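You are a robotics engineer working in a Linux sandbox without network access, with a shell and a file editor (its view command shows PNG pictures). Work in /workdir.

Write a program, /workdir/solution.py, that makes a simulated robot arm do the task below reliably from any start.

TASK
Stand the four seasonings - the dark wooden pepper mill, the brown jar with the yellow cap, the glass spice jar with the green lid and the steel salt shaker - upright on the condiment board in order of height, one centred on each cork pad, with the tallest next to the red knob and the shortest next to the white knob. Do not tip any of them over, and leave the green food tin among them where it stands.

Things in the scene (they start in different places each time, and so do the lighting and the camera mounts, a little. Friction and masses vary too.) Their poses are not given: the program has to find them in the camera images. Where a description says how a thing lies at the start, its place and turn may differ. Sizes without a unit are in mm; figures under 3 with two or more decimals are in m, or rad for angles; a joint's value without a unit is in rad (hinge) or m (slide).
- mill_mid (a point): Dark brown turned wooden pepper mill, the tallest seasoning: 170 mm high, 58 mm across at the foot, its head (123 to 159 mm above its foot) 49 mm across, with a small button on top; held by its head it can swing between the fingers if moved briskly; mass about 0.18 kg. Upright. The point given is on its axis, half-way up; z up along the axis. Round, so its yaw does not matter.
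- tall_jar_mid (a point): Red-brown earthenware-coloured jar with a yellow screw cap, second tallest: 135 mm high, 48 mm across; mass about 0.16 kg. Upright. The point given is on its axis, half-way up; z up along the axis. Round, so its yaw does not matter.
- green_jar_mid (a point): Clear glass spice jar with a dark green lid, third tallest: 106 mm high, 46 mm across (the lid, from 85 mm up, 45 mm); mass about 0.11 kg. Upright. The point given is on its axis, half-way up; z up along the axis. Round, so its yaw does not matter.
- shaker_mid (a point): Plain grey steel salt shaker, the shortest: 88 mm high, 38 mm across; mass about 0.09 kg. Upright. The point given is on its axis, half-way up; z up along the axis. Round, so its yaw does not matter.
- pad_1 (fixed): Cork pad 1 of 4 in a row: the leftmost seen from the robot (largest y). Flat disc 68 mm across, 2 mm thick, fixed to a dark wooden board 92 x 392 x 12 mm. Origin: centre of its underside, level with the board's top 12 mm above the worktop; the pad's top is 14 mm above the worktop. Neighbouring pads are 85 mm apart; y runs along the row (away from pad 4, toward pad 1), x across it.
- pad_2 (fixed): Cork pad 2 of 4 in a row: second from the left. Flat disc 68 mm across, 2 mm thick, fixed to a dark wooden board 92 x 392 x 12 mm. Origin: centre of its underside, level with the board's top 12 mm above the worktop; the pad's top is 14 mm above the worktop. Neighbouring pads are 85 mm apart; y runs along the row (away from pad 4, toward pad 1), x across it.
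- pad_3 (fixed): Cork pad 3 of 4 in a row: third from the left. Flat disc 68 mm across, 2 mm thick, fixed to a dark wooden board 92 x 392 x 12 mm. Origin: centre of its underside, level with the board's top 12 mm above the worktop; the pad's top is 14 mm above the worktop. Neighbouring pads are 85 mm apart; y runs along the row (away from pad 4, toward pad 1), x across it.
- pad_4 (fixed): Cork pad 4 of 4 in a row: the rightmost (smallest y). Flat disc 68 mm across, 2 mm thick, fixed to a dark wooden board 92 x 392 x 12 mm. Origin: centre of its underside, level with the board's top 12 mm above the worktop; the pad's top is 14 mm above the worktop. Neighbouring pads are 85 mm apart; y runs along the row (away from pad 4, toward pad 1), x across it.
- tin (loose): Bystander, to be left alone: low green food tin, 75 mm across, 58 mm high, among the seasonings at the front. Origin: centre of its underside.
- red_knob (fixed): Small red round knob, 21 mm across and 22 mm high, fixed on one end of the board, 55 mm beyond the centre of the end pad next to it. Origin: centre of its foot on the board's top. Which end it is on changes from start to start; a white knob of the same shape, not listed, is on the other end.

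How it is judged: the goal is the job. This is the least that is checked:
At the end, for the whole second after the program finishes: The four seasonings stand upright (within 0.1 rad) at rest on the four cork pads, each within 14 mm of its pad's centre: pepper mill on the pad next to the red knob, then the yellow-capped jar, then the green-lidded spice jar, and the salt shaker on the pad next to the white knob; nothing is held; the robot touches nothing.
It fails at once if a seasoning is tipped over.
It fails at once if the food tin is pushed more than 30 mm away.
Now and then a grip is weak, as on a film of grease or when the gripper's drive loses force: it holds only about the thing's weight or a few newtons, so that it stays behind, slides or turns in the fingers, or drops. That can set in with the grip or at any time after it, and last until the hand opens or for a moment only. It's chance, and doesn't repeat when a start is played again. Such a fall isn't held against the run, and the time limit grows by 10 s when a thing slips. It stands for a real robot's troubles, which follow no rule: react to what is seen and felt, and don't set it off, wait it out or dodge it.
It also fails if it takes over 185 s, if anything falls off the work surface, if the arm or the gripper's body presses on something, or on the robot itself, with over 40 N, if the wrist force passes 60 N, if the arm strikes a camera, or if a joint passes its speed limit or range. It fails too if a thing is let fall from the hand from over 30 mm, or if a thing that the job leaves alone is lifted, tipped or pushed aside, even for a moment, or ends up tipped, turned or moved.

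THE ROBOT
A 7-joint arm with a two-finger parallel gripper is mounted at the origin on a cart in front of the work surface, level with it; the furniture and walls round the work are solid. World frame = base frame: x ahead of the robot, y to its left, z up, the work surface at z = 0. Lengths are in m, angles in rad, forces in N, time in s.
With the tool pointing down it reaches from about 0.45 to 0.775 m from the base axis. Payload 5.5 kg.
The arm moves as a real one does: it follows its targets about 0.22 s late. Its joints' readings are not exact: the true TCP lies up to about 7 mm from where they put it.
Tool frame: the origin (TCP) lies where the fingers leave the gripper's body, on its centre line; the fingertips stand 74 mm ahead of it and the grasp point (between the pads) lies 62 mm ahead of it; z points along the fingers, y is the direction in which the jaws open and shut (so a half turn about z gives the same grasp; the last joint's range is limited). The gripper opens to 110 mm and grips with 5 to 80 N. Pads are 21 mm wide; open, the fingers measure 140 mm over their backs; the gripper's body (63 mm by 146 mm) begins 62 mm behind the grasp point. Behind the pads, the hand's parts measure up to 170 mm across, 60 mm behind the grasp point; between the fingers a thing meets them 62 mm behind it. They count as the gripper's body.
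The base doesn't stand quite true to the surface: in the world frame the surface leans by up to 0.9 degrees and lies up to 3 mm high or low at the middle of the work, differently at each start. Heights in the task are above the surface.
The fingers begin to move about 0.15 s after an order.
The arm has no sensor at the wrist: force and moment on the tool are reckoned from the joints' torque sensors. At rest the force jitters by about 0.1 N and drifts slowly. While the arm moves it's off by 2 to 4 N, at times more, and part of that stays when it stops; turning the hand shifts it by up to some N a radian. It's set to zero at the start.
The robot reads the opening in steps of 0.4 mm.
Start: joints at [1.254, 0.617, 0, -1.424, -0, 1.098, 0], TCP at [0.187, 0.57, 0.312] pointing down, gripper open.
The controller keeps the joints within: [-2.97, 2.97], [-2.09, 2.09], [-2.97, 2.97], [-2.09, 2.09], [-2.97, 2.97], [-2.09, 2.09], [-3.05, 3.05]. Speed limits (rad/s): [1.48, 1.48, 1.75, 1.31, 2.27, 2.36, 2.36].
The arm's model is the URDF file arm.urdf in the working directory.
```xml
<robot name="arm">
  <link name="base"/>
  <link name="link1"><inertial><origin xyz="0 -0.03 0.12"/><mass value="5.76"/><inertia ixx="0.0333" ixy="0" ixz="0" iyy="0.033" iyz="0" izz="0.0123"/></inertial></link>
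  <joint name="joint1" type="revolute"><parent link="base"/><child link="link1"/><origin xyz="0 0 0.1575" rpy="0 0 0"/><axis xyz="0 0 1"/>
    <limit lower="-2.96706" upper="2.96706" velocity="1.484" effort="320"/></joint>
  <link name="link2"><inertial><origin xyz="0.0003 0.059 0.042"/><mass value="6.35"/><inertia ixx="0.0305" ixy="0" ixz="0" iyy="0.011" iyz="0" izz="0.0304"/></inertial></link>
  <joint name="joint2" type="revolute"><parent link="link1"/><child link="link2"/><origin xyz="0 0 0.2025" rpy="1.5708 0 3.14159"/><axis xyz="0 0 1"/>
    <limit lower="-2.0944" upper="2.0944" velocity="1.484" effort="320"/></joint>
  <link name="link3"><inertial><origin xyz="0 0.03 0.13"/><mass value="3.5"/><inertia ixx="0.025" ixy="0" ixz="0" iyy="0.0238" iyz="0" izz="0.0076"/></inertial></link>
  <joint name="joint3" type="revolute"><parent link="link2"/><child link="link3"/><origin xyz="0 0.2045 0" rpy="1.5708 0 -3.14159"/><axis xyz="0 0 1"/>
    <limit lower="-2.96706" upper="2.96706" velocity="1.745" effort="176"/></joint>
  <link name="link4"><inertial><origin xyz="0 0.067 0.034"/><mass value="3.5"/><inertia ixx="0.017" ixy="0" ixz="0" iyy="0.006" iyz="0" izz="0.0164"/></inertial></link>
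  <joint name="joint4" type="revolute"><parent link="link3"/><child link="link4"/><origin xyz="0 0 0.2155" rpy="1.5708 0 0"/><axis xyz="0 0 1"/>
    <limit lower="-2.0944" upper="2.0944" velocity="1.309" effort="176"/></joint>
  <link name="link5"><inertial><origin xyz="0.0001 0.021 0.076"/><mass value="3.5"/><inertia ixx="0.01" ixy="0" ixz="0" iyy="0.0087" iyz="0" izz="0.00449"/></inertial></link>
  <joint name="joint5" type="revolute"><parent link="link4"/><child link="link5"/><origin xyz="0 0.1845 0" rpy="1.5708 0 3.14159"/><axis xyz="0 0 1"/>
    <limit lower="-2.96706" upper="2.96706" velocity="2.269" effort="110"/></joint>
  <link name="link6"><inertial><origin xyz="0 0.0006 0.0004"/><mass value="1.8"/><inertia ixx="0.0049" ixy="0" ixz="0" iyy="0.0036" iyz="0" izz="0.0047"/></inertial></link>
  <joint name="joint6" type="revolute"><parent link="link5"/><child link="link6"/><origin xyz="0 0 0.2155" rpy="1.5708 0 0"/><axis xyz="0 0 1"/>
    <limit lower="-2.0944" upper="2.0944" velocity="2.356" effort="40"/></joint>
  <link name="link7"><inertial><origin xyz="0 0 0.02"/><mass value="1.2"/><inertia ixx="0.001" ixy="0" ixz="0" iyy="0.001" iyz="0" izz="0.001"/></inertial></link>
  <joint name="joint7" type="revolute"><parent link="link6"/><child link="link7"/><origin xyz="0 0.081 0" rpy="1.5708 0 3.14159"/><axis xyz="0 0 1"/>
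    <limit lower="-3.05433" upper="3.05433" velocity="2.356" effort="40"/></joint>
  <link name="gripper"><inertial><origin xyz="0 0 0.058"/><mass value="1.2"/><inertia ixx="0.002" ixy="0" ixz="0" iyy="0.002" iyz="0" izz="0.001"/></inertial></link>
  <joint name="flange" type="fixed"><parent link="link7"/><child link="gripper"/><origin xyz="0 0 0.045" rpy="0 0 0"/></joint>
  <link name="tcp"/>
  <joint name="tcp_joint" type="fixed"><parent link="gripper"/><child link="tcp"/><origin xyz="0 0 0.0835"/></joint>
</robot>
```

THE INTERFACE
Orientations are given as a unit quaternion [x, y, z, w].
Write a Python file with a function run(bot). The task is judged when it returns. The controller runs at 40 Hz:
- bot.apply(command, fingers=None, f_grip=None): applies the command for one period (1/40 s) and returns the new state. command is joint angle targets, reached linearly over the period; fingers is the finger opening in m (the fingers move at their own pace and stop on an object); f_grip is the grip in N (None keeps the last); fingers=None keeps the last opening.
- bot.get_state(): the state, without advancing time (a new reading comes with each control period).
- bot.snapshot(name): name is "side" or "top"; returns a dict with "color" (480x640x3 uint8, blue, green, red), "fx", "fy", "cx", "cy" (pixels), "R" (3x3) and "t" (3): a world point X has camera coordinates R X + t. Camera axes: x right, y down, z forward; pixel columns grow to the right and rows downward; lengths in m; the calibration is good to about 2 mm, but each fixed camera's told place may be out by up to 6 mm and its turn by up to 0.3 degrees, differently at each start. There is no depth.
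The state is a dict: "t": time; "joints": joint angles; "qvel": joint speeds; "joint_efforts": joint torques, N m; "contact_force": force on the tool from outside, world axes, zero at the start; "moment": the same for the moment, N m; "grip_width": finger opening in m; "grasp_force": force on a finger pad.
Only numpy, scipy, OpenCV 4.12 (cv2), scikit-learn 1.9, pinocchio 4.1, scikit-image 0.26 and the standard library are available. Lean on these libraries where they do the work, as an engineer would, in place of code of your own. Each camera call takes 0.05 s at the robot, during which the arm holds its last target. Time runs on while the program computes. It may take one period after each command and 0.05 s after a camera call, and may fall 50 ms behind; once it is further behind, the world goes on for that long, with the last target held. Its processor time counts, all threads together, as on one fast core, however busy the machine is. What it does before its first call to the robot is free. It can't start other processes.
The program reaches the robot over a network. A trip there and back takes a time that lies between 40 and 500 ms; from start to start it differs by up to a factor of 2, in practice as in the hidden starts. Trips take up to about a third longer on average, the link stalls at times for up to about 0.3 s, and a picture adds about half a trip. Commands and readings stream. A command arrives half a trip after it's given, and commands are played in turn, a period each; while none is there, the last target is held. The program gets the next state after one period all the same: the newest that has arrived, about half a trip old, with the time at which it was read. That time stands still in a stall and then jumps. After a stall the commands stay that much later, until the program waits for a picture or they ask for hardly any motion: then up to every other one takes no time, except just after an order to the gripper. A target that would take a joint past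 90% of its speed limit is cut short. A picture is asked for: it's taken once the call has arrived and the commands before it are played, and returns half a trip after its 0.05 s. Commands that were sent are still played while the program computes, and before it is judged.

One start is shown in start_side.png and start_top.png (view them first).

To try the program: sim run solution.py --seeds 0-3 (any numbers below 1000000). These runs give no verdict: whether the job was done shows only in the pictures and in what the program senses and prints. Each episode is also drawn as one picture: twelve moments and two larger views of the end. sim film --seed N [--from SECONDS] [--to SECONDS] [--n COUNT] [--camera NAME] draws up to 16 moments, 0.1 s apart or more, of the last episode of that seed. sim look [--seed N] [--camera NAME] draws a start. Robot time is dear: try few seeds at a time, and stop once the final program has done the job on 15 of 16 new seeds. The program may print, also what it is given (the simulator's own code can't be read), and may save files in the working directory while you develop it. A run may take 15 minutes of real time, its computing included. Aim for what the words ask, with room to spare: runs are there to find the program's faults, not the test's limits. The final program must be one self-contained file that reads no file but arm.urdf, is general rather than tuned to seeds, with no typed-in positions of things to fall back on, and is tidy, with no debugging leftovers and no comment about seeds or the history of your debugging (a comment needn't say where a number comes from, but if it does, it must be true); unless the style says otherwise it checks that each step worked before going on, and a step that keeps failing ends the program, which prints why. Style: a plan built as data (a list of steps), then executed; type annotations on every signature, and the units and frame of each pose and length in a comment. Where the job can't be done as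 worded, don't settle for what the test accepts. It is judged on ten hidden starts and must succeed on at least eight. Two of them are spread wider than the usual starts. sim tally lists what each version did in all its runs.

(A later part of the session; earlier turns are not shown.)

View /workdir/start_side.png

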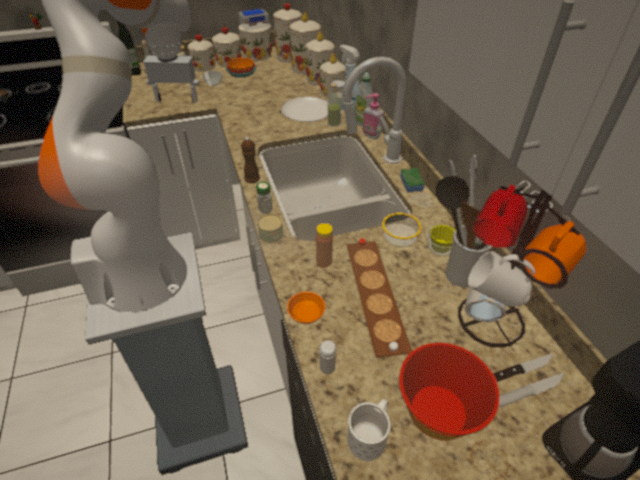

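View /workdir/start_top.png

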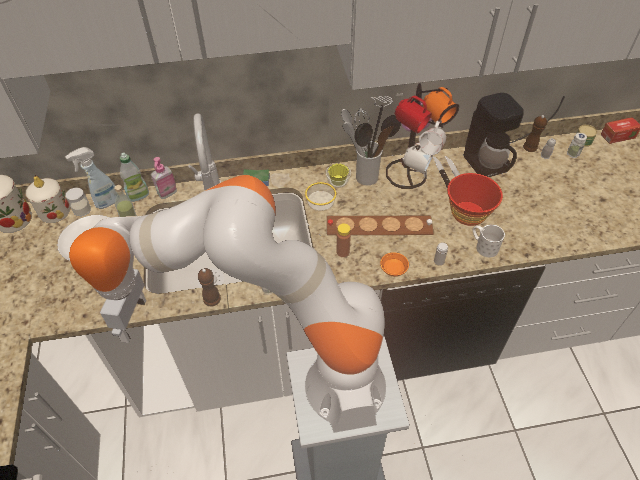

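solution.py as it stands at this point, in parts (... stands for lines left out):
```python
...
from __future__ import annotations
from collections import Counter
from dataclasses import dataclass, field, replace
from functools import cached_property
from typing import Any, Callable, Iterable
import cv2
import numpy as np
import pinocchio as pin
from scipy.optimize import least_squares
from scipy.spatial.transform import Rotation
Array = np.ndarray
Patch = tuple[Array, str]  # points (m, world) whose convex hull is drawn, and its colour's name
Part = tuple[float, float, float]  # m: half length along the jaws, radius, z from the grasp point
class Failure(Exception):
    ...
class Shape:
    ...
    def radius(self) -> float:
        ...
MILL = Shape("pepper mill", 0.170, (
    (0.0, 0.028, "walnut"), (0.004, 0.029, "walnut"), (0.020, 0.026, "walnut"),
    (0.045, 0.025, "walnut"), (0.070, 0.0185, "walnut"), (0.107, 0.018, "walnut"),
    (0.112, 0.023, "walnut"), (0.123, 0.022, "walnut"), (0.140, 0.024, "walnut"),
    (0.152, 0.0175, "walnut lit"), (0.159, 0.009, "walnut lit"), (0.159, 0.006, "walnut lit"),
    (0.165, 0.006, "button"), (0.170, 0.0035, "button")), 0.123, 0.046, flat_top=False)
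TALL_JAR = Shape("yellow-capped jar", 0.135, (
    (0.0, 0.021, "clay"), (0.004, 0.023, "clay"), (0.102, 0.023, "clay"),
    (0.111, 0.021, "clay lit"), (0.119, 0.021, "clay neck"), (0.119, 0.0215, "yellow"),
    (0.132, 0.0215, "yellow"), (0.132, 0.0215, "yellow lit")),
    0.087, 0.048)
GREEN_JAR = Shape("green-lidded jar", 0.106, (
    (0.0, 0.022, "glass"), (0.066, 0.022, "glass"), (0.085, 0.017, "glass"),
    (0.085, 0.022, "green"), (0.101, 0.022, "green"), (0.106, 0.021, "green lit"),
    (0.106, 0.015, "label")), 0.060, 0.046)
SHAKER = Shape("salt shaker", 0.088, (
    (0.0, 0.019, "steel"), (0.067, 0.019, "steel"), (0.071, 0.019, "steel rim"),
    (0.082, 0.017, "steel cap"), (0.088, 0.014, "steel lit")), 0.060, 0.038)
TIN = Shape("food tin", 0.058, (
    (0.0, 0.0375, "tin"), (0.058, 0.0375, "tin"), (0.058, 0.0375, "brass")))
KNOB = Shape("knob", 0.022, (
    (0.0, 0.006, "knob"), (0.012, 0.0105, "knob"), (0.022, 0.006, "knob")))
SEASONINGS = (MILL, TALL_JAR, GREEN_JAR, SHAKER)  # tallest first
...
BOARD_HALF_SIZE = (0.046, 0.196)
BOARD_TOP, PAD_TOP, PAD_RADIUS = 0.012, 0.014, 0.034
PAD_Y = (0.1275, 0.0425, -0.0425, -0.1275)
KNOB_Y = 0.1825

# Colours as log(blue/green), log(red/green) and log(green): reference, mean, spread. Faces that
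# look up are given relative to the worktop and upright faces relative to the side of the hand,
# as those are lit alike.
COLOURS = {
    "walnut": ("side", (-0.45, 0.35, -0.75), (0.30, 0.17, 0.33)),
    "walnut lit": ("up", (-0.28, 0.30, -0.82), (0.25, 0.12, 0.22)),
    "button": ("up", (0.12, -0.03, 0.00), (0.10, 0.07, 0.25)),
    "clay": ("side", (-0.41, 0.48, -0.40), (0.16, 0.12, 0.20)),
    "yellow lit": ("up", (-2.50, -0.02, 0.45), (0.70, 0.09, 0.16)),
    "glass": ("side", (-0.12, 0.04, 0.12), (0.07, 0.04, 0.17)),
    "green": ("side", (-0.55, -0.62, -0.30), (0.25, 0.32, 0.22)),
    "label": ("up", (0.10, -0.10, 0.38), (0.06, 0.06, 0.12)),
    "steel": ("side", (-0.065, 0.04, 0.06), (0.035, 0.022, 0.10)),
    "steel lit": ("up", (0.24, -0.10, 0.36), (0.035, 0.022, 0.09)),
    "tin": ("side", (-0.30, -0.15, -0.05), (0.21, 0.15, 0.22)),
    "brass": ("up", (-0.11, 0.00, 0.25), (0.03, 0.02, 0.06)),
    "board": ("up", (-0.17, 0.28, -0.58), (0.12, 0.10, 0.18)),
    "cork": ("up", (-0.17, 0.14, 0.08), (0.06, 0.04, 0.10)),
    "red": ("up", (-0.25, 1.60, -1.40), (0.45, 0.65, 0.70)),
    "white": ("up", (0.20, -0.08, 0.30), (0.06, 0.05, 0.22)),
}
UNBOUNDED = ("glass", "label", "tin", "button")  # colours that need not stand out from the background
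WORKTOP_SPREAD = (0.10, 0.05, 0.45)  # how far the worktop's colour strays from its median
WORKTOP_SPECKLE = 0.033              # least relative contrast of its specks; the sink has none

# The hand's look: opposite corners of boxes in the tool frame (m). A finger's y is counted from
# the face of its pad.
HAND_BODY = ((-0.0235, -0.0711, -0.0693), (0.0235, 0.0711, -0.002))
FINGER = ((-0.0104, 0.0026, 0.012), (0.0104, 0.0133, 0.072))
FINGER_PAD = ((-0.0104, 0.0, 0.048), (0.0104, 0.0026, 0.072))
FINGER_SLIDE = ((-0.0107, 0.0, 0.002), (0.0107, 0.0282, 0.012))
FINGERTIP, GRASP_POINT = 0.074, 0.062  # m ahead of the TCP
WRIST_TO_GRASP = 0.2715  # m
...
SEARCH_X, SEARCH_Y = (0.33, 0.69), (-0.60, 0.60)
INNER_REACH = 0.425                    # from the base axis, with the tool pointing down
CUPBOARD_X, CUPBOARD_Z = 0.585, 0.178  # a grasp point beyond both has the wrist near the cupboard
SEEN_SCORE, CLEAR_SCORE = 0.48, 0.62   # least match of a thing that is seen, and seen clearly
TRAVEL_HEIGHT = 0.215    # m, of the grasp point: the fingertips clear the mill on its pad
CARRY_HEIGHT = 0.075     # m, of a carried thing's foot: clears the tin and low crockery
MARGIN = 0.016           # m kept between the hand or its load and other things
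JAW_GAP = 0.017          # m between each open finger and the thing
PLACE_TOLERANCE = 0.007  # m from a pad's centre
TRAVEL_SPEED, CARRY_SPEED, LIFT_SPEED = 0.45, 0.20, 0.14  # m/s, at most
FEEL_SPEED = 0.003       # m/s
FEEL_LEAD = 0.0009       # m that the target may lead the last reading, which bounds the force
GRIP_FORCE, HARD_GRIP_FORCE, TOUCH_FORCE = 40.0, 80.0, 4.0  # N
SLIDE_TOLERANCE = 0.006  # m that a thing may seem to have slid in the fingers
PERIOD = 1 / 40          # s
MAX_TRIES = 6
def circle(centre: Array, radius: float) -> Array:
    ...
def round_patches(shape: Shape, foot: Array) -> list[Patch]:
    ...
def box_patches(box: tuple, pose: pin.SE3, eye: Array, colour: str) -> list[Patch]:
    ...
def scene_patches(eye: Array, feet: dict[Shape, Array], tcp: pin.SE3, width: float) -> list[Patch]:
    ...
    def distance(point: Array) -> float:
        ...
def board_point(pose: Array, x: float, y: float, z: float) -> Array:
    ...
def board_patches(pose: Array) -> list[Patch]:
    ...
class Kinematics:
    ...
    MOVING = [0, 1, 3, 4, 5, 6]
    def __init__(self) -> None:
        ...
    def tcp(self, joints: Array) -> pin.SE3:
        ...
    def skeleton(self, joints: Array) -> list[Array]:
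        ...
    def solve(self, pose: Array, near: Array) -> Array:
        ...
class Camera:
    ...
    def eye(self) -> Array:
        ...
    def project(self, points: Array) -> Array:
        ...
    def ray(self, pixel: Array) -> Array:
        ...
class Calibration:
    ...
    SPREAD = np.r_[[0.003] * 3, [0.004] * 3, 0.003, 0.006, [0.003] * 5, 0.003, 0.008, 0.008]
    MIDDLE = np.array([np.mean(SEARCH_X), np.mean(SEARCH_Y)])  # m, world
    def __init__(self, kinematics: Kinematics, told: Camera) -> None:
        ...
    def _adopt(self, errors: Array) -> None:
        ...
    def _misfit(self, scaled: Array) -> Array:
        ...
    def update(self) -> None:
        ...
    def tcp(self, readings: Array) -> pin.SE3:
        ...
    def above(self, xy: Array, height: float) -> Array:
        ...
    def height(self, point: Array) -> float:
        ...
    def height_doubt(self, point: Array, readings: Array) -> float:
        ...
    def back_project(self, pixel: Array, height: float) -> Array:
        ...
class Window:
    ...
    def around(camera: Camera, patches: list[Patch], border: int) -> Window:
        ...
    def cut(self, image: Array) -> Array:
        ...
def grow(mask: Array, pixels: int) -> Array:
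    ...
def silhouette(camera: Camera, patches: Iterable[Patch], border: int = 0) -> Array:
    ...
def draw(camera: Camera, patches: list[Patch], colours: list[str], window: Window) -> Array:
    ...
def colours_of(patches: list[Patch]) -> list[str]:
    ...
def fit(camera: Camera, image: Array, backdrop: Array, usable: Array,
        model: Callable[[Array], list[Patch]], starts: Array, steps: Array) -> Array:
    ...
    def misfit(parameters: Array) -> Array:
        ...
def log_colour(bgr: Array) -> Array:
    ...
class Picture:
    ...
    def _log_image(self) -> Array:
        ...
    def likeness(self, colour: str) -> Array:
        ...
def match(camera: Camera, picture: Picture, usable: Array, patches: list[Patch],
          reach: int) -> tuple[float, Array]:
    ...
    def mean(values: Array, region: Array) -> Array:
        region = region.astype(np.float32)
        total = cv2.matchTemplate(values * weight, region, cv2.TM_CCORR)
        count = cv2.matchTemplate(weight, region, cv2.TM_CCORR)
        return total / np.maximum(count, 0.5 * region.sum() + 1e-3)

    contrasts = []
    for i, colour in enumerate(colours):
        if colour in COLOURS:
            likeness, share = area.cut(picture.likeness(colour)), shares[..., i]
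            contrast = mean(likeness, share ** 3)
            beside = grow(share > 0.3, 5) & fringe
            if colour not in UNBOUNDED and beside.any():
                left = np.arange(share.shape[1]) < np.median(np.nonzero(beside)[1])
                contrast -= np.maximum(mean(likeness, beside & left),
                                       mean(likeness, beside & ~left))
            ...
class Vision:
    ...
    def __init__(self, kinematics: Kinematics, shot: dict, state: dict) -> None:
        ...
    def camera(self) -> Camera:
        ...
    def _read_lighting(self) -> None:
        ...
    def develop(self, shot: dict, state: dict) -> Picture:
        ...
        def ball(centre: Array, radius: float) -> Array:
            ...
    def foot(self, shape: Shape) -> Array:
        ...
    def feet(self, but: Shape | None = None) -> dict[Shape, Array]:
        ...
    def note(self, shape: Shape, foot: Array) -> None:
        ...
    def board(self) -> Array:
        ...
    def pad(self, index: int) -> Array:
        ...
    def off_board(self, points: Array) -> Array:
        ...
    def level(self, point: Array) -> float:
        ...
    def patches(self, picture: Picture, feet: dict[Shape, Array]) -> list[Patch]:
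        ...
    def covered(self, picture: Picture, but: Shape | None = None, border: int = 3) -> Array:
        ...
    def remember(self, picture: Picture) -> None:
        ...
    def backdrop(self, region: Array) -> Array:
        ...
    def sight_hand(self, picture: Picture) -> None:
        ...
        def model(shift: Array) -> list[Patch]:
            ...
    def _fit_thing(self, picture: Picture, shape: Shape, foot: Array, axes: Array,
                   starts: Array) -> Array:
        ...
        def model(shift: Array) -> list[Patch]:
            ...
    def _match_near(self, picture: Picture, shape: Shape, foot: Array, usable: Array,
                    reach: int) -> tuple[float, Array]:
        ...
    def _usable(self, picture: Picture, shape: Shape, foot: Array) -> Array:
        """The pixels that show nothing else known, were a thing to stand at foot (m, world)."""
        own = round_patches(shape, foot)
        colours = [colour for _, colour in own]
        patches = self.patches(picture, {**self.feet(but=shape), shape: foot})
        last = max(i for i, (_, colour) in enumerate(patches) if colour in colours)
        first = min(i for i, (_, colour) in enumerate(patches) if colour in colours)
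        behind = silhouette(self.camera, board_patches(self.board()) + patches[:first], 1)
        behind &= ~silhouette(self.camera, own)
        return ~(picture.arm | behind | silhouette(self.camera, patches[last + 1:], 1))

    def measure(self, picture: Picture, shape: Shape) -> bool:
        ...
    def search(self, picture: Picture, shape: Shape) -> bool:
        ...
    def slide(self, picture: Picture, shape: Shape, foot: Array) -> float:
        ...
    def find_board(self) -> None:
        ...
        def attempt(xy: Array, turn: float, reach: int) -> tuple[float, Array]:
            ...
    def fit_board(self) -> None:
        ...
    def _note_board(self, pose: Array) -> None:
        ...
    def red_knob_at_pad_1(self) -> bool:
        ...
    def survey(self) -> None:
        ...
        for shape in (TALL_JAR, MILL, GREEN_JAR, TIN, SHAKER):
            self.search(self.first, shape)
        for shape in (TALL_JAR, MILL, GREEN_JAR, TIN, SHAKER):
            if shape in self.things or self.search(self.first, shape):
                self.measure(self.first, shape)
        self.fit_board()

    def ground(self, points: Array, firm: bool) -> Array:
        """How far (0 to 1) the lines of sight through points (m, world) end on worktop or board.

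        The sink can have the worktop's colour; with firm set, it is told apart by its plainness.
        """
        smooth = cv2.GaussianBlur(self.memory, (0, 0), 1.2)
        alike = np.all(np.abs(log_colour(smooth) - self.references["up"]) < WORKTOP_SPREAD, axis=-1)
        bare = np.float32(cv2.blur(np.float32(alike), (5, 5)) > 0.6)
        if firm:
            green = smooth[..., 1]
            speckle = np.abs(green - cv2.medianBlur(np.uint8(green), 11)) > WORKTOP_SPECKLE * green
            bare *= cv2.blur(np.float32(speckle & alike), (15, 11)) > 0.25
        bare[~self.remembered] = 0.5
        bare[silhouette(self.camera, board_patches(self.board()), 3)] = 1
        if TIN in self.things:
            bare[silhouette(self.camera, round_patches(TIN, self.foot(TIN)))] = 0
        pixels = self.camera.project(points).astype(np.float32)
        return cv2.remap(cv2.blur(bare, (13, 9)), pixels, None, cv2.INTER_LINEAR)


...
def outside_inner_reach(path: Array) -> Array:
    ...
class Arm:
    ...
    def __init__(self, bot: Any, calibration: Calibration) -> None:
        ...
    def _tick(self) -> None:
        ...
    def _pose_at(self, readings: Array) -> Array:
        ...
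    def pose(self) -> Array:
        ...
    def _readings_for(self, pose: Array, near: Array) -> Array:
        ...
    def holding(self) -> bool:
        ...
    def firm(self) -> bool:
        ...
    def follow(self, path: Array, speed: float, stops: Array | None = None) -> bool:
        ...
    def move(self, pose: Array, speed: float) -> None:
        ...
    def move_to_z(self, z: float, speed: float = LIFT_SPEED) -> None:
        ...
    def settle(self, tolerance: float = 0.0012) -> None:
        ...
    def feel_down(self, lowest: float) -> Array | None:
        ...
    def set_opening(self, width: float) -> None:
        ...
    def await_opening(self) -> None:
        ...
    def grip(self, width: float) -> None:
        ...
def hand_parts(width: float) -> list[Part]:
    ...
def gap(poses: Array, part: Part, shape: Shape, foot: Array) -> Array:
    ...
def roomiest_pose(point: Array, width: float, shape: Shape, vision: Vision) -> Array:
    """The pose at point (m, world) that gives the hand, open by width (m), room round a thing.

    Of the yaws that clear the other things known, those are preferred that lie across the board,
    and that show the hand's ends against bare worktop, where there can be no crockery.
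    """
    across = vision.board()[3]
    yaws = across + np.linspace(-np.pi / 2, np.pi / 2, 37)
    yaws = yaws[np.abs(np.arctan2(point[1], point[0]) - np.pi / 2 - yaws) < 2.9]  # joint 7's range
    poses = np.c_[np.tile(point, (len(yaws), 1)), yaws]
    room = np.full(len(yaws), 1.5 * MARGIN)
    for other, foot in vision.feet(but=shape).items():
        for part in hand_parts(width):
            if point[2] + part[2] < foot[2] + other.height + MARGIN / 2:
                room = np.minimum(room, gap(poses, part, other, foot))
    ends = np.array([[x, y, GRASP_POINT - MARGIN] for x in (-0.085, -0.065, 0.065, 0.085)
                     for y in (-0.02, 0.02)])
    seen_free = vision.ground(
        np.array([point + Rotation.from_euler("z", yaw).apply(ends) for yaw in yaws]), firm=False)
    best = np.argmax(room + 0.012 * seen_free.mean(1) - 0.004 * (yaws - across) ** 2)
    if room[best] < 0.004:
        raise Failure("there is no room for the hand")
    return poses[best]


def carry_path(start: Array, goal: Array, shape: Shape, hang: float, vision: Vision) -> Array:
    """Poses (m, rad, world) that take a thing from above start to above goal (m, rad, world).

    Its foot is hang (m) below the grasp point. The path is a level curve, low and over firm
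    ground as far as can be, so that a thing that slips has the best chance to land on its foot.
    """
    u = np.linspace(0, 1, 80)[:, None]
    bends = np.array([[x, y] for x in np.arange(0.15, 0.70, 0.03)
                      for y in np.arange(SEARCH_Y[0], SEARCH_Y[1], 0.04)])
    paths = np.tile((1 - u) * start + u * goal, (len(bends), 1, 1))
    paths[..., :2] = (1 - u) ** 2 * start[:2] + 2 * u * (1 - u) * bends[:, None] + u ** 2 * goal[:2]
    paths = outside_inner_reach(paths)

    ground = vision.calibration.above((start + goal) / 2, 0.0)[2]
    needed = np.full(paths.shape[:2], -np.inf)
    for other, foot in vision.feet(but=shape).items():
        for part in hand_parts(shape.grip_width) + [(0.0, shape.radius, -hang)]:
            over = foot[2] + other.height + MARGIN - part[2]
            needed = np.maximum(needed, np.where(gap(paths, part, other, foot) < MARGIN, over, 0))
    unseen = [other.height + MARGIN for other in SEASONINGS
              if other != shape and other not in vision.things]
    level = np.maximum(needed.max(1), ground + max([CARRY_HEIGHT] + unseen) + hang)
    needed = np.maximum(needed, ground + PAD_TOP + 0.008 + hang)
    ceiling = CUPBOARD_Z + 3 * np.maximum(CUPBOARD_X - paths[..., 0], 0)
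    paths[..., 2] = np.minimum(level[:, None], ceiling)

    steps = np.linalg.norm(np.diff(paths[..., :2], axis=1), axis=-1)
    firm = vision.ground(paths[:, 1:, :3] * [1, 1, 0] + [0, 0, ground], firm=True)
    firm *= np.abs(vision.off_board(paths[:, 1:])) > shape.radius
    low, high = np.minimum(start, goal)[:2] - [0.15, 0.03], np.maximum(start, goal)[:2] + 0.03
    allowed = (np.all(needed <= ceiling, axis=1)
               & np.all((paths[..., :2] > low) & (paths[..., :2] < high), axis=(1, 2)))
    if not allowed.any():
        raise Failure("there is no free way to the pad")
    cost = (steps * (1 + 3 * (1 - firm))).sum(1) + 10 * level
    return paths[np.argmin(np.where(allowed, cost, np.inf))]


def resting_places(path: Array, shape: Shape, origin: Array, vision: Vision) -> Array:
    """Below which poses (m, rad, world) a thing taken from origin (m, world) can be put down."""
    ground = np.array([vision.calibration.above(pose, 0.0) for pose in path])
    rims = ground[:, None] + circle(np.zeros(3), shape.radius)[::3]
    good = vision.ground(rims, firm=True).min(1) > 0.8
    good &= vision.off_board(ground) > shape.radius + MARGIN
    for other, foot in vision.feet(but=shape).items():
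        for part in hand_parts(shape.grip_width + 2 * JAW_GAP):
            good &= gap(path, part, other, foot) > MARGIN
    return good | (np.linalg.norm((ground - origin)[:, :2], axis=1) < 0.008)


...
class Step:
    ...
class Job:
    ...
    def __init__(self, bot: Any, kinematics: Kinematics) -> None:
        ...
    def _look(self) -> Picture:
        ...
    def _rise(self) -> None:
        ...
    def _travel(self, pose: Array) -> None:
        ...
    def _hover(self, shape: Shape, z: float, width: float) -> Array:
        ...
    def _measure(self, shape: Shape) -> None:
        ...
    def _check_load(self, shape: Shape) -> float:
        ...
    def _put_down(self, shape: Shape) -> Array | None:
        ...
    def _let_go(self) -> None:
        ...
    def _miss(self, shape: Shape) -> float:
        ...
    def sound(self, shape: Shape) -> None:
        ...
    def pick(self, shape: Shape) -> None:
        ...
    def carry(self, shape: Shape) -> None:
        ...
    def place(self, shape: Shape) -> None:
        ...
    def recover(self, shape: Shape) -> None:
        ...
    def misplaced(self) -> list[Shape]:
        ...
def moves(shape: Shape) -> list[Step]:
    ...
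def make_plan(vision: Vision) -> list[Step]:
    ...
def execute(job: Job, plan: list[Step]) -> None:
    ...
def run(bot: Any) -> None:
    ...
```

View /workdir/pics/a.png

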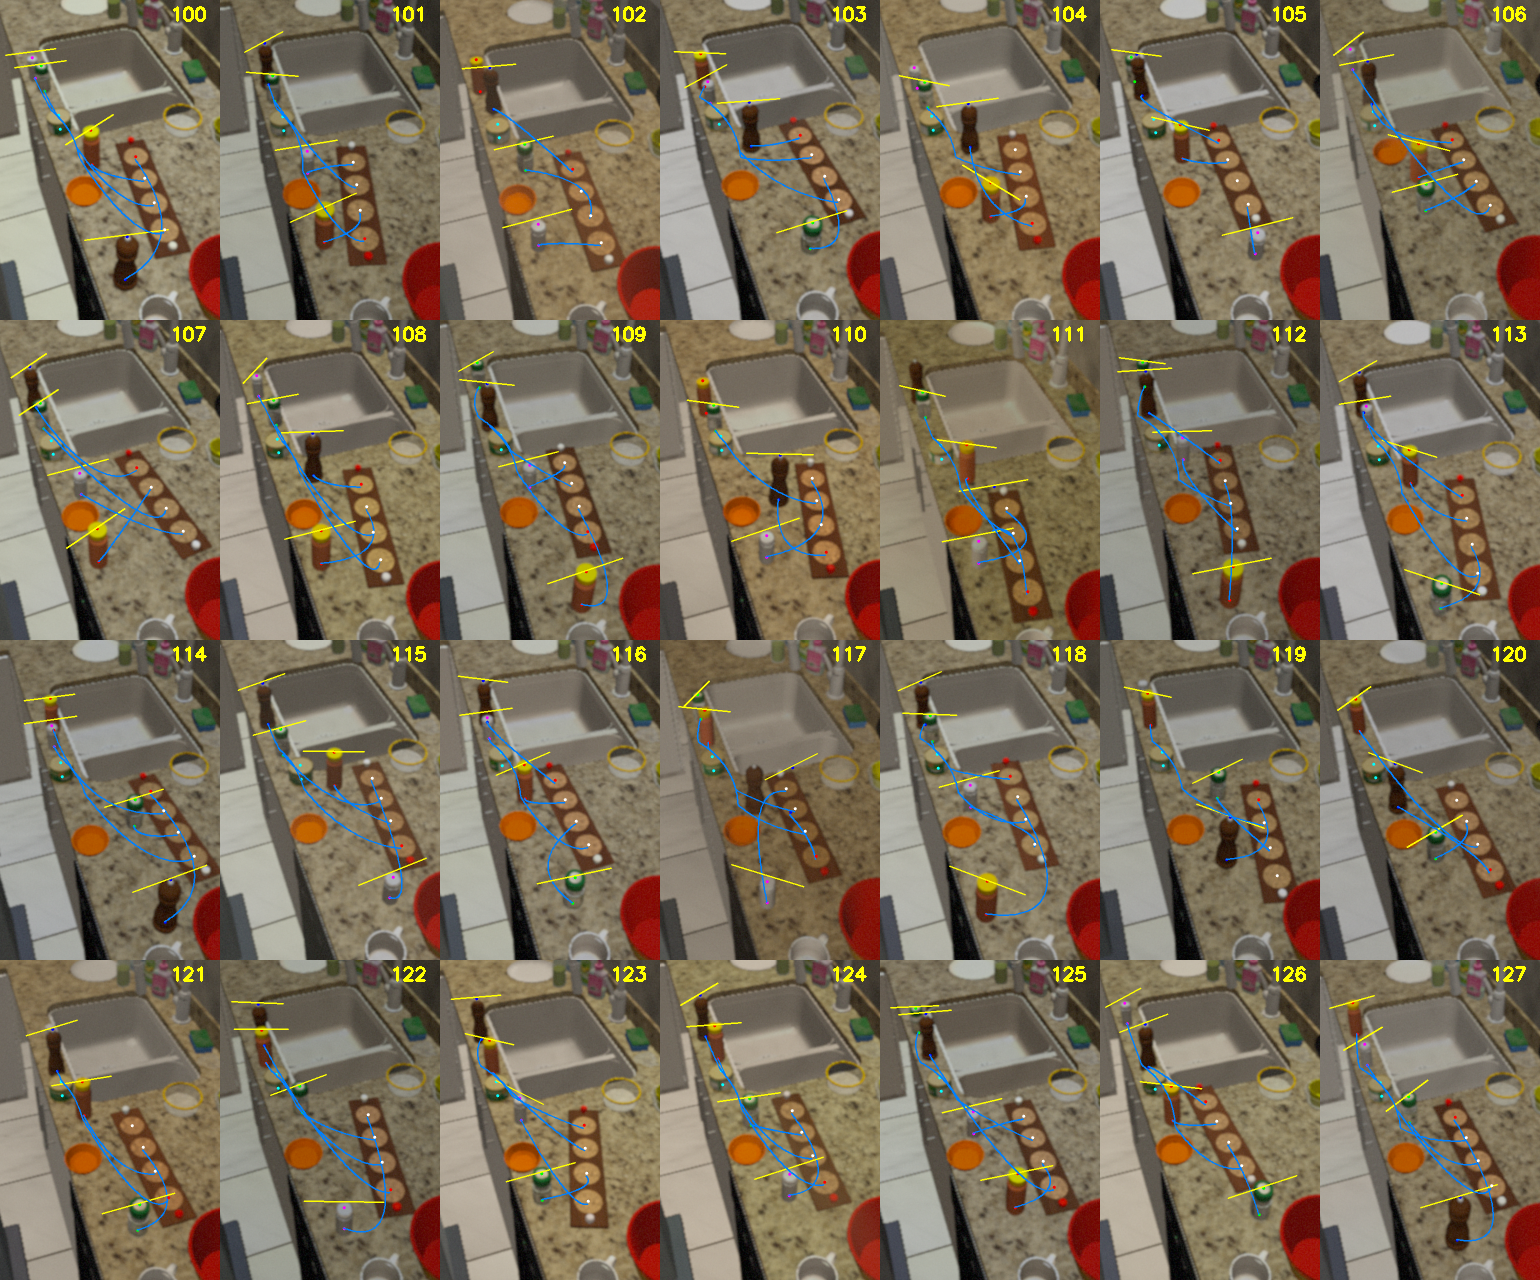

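```bash
cd /workdir; python - <<'E'
import numpy as np,solution as S,vtest,pinocchio as pin,cv2
k=S.Kinematics();p=np.array([0.382,0.318,0.215,-0.943]);q=vtest.q0.copy();q[0]=np.arctan2(p[1],p[0]);q[6]=q[0]-np.pi/2-p[3]
try: print(k.solve(p,q))
except S.Failure as e: print(e)
for key,xy in (('135',(.40,.21)),('112',(.45,-.01)),('145',(.41,.2)),('141',(.43,-.09)),('0',(.38,.36)),('146',(.39,-.41))):
    v=S.Vision(k,vtest.L[key],dict(joints=vtest.q0,grip_width=.11));S.SEEN_SCORE=.3;v.survey();f=v.foot(S.SHAKER);F=v.first._log_image
    def at(p):
        u=v.camera.project(p).round().astype(int);return F[u[1]-1:u[1]+2,u[0]-1:u[0]+2].mean((0,1))
    print(key,f.round(3),v.scores[S.SHAKER],'top',(at(f+[0,0,.088])-v.references['up']).round(2),'side',(at(f+[0,-.019,.035])-v.references['side']).round(2),{a:b.round(2) for a,b in v.references.items()})
E
```

```text
the pose [ 0.382  0.318  0.215 -0.943] is out of reach
135 [0.4   0.207 0.   ] 0.48653924465179443 top [ 0.25 -0.12  0.37] side [-0.08  0.02  0.08] {'up': array([-0.38,  0.15,  4.8 ], dtype=float32), 'side': array([-0.09,  0.06,  4.45], dtype=float32)}
112 [ 0.447 -0.013  0.   ] 0.6133667230606079 top [ 0.24 -0.1   0.37] side [-0.05  0.04  0.06] {'up': array([-0.2 ,  0.08,  4.68], dtype=float32), 'side': array([-0.05,  0.03,  4.52], dtype=float32)}
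145 [0.406 0.2   0.   ] 0.638531506061554 top [ 0.22 -0.1   0.32] side [-0.05  0.04  0.11] {'up': array([-0.19,  0.08,  4.85], dtype=float32), 'side': array([-0.05,  0.02,  4.55], dtype=float32)}
141 [ 0.43  -0.086  0.   ] 0.7497690320014954 top [ 0.25 -0.1   0.37] side [-0.06  0.04  0.34] {'up': array([-0.36,  0.15,  4.8 ], dtype=float32), 'side': array([-0.09,  0.04,  4.44], dtype=float32)}
0 [0.38  0.357 0.   ] 0.6442757844924927 top [ 0.24 -0.1   0.33] side [-0.39  0.48 -0.25] {'up': array([-0.31,  0.14,  4.84], dtype=float32), 'side': array([-0.03,  0.01,  4.41], dtype=float32)}
146 [ 0.395 -0.409  0.   ] 0.7694050073623657 top [ 0.25 -0.1   0.37] side [-0.05  0.05  0.25] {'up': array([-0.33,  0.16,  4.74], dtype=float32), 'side': array([-0.05,  0.04,  4.39], dtype=float32)}
```

```bash
cd /workdir; python - <<'E'
import numpy as np,solution as S,vtest,pinocchio as pin
k=S.Kinematics();p=np.array([0.382,0.318,0.215,-0.943]);q=vtest.q0.copy();q[0]=np.arctan2(p[1],p[0]);q[6]=q[0]-np.pi/2-p[3]
o=k.tcp
def t(j): print(j.round(3)); return o(j)
k.tcp=t
try: k.solve(p,q)
except S.Failure: pass
E
python - <<'E'
s=open('solution.py').read()
def rep(a,b):
    global s
    assert s.count(a)==1,(s.count(a),a); s=s.replace(a,b)
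def between(a,b,new):
    global s
    i=s.index(a);j=s.index(b,i); s=s[:i]+new+s[j:]
between('    "walnut": ("side"','}','''    "walnut": ("side", (-0.45, 0.35, -0.75), (0.30, 0.17, 0.33)),
    "walnut lit": ("up", (-0.30, 0.31, -0.86), (0.25, 0.12, 0.22)),
    "button": ("up", (0.16, -0.05, 0.02), (0.09, 0.06, 0.22)),
    "clay": ("side", (-0.41, 0.48, -0.40), (0.16, 0.12, 0.20)),
    "yellow lit": ("up", (-2.55, -0.01, 0.40), (0.70, 0.09, 0.16)),
    "glass": ("side", (-0.12, 0.04, 0.12), (0.07, 0.04, 0.17)),
    "green": ("side", (-0.55, -0.60, -0.32), (0.25, 0.30, 0.22)),
    "label": ("up", (0.10, -0.09, 0.35), (0.05, 0.05, 0.10)),
    "steel": ("side", (-0.065, 0.04, 0.09), (0.035, 0.022, 0.11)),
    "steel lit": ("up", (0.24, -0.10, 0.335), (0.03, 0.018, 0.06)),
    "tin": ("side", (-0.30, -0.15, -0.05), (0.21, 0.15, 0.22)),
    "brass": ("up", (-0.11, 0.00, 0.20), (0.03, 0.02, 0.06)),
    "board": ("up", (-0.17, 0.28, -0.60), (0.12, 0.10, 0.18)),
    "cork": ("up", (-0.17, 0.14, 0.05), (0.06, 0.04, 0.10)),
    "red": ("up", (-0.25, 1.60, -1.45), (0.45, 0.65, 0.70)),
    "white": ("up", (0.20, -0.08, 0.26), (0.06, 0.05, 0.22)),
''')
rep('''                contrast -= np.maximum(mean(likeness, beside & left),
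                                       mean(likeness, beside & ~left))''','''                contrast -= 0.75 * np.maximum(mean(likeness, beside & left),
                                              mean(likeness, beside & ~left))''')
rep('''        behind = silhouette(self.camera, board_patches(self.board()) + patches[:first], 1)
        behind &= ~silhouette(self.camera, own)
''','''        behind = patches[:first] + (board_patches(self.board()) if self.level(foot) else [])
        behind = silhouette(self.camera, behind, 1) & ~silhouette(self.camera, own)
''')
between("    def ground(self","        bare[~self",'''    def _look_up(self, values: Array, points: Array) -> Array:
        """The mean of a picture's values round the pixels of points (m, world)."""
        pixels = self.camera.project(points).astype(np.float32)
        return cv2.remap(cv2.blur(np.float32(values), (13, 9)), pixels, None, cv2.INTER_LINEAR)

    def crockery(self, points: Array) -> Array:
        """How far (0 to 1) points (m, world) are seen against vivid things, which they may hit."""
        hue = (log_colour(self.memory) - self.references["up"])[..., :2]
        return self._look_up(np.any(np.abs(hue) > VIVID_HUE, axis=-1) & self.remembered, points)

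    def firm_ground(self, points: Array) -> Array:
        """How much (0 to 1) of the ground at points (m, world) is bare worktop or board."""
        smooth = cv2.GaussianBlur(self.memory, (0, 0), 1.2)
        alike = np.all(np.abs(log_colour(smooth) - self.references["up"]) < WORKTOP_SPREAD, axis=-1)
        green = smooth[..., 1]
        specks = np.abs(green - cv2.medianBlur(np.uint8(green), 11)) > WORKTOP_SPECKLE * green
        speckled = np.float32(cv2.blur(np.float32(specks & alike), (15, 11)) > 0.25)
        bare = cv2.morphologyEx(speckled, cv2.MORPH_CLOSE, np.ones((15, 21)))
        bare *= cv2.blur(np.float32(alike), (5, 5)) > 0.6
''')
rep('''        pixels = self.camera.project(points).astype(np.float32)
        return cv2.remap(cv2.blur(bare, (13, 9)), pixels, None, cv2.INTER_LINEAR)
''','''        return self._look_up(bare, points)
''')
rep("the sink has none\n","the sink has none\nVIVID_HUE = (0.9, 0.6)               # how far the hue of coloured crockery lies from the worktop's\n")
rep("vision.ground(rims, firm=True)","vision.firm_ground(rims)")
rep("vision.ground(paths[:, 1:, :3] * [1, 1, 0] + [0, 0, ground], firm=True)","vision.firm_ground(paths[:, 1:, :3] * [1, 1, 0] + [0, 0, ground])")
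rep("and that show the hand's ends against bare worktop, where there can be no crockery.","and that keep the hand's ends away from crockery.")
between("    seen_free = ","    if room[best]",'''    crockery = vision.crockery(
        np.array([point + Rotation.from_euler("z", yaw).apply(ends) for yaw in yaws]))
    best = np.argmax(room - 0.02 * crockery.mean(1) - 0.005 * (yaws - across) ** 2)
''')
rep('''    for other, foot in vision.feet(but=shape).items():
        for part in hand_parts(shape.grip_width) +''','''    knobs = [(KNOB, board_point(vision.board(), 0, y, BOARD_TOP)) for y in (KNOB_Y, -KNOB_Y)]
    for other, foot in [*vision.feet(but=shape).items(), *knobs]:
        for part in hand_parts(shape.grip_width) +''')
rep('''    cost = (steps * (1 + 3 * (1 - firm))).sum(1) + 10 * level''','''    rims = paths[:, 1:, None, :3] + circle(np.array([0, 0, -hang]), shape.radius + MARGIN)[::4]
    crockery = vision.crockery(rims.reshape(len(paths), -1, 3)).reshape(rims.shape[:3]).max(-1)
    cost = (steps * (1 + 3 * (1 - firm) + 10 * crockery)).sum(1) + 10 * level''')
open('solution.py','w').write(s)
E
```

```text
[ 0.694  0.617  0.    -1.424  0.     1.098  0.066]
[ 6.950e-01  4.340e-01  0.000e+00 -1.829e+00 -3.000e-03  8.770e-01
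  3.210e+00]
[ 0.694  0.457  0.    -1.791  0.     0.894  3.208]
[ 0.694  0.457  0.    -1.791 -0.     0.894  3.208]
```

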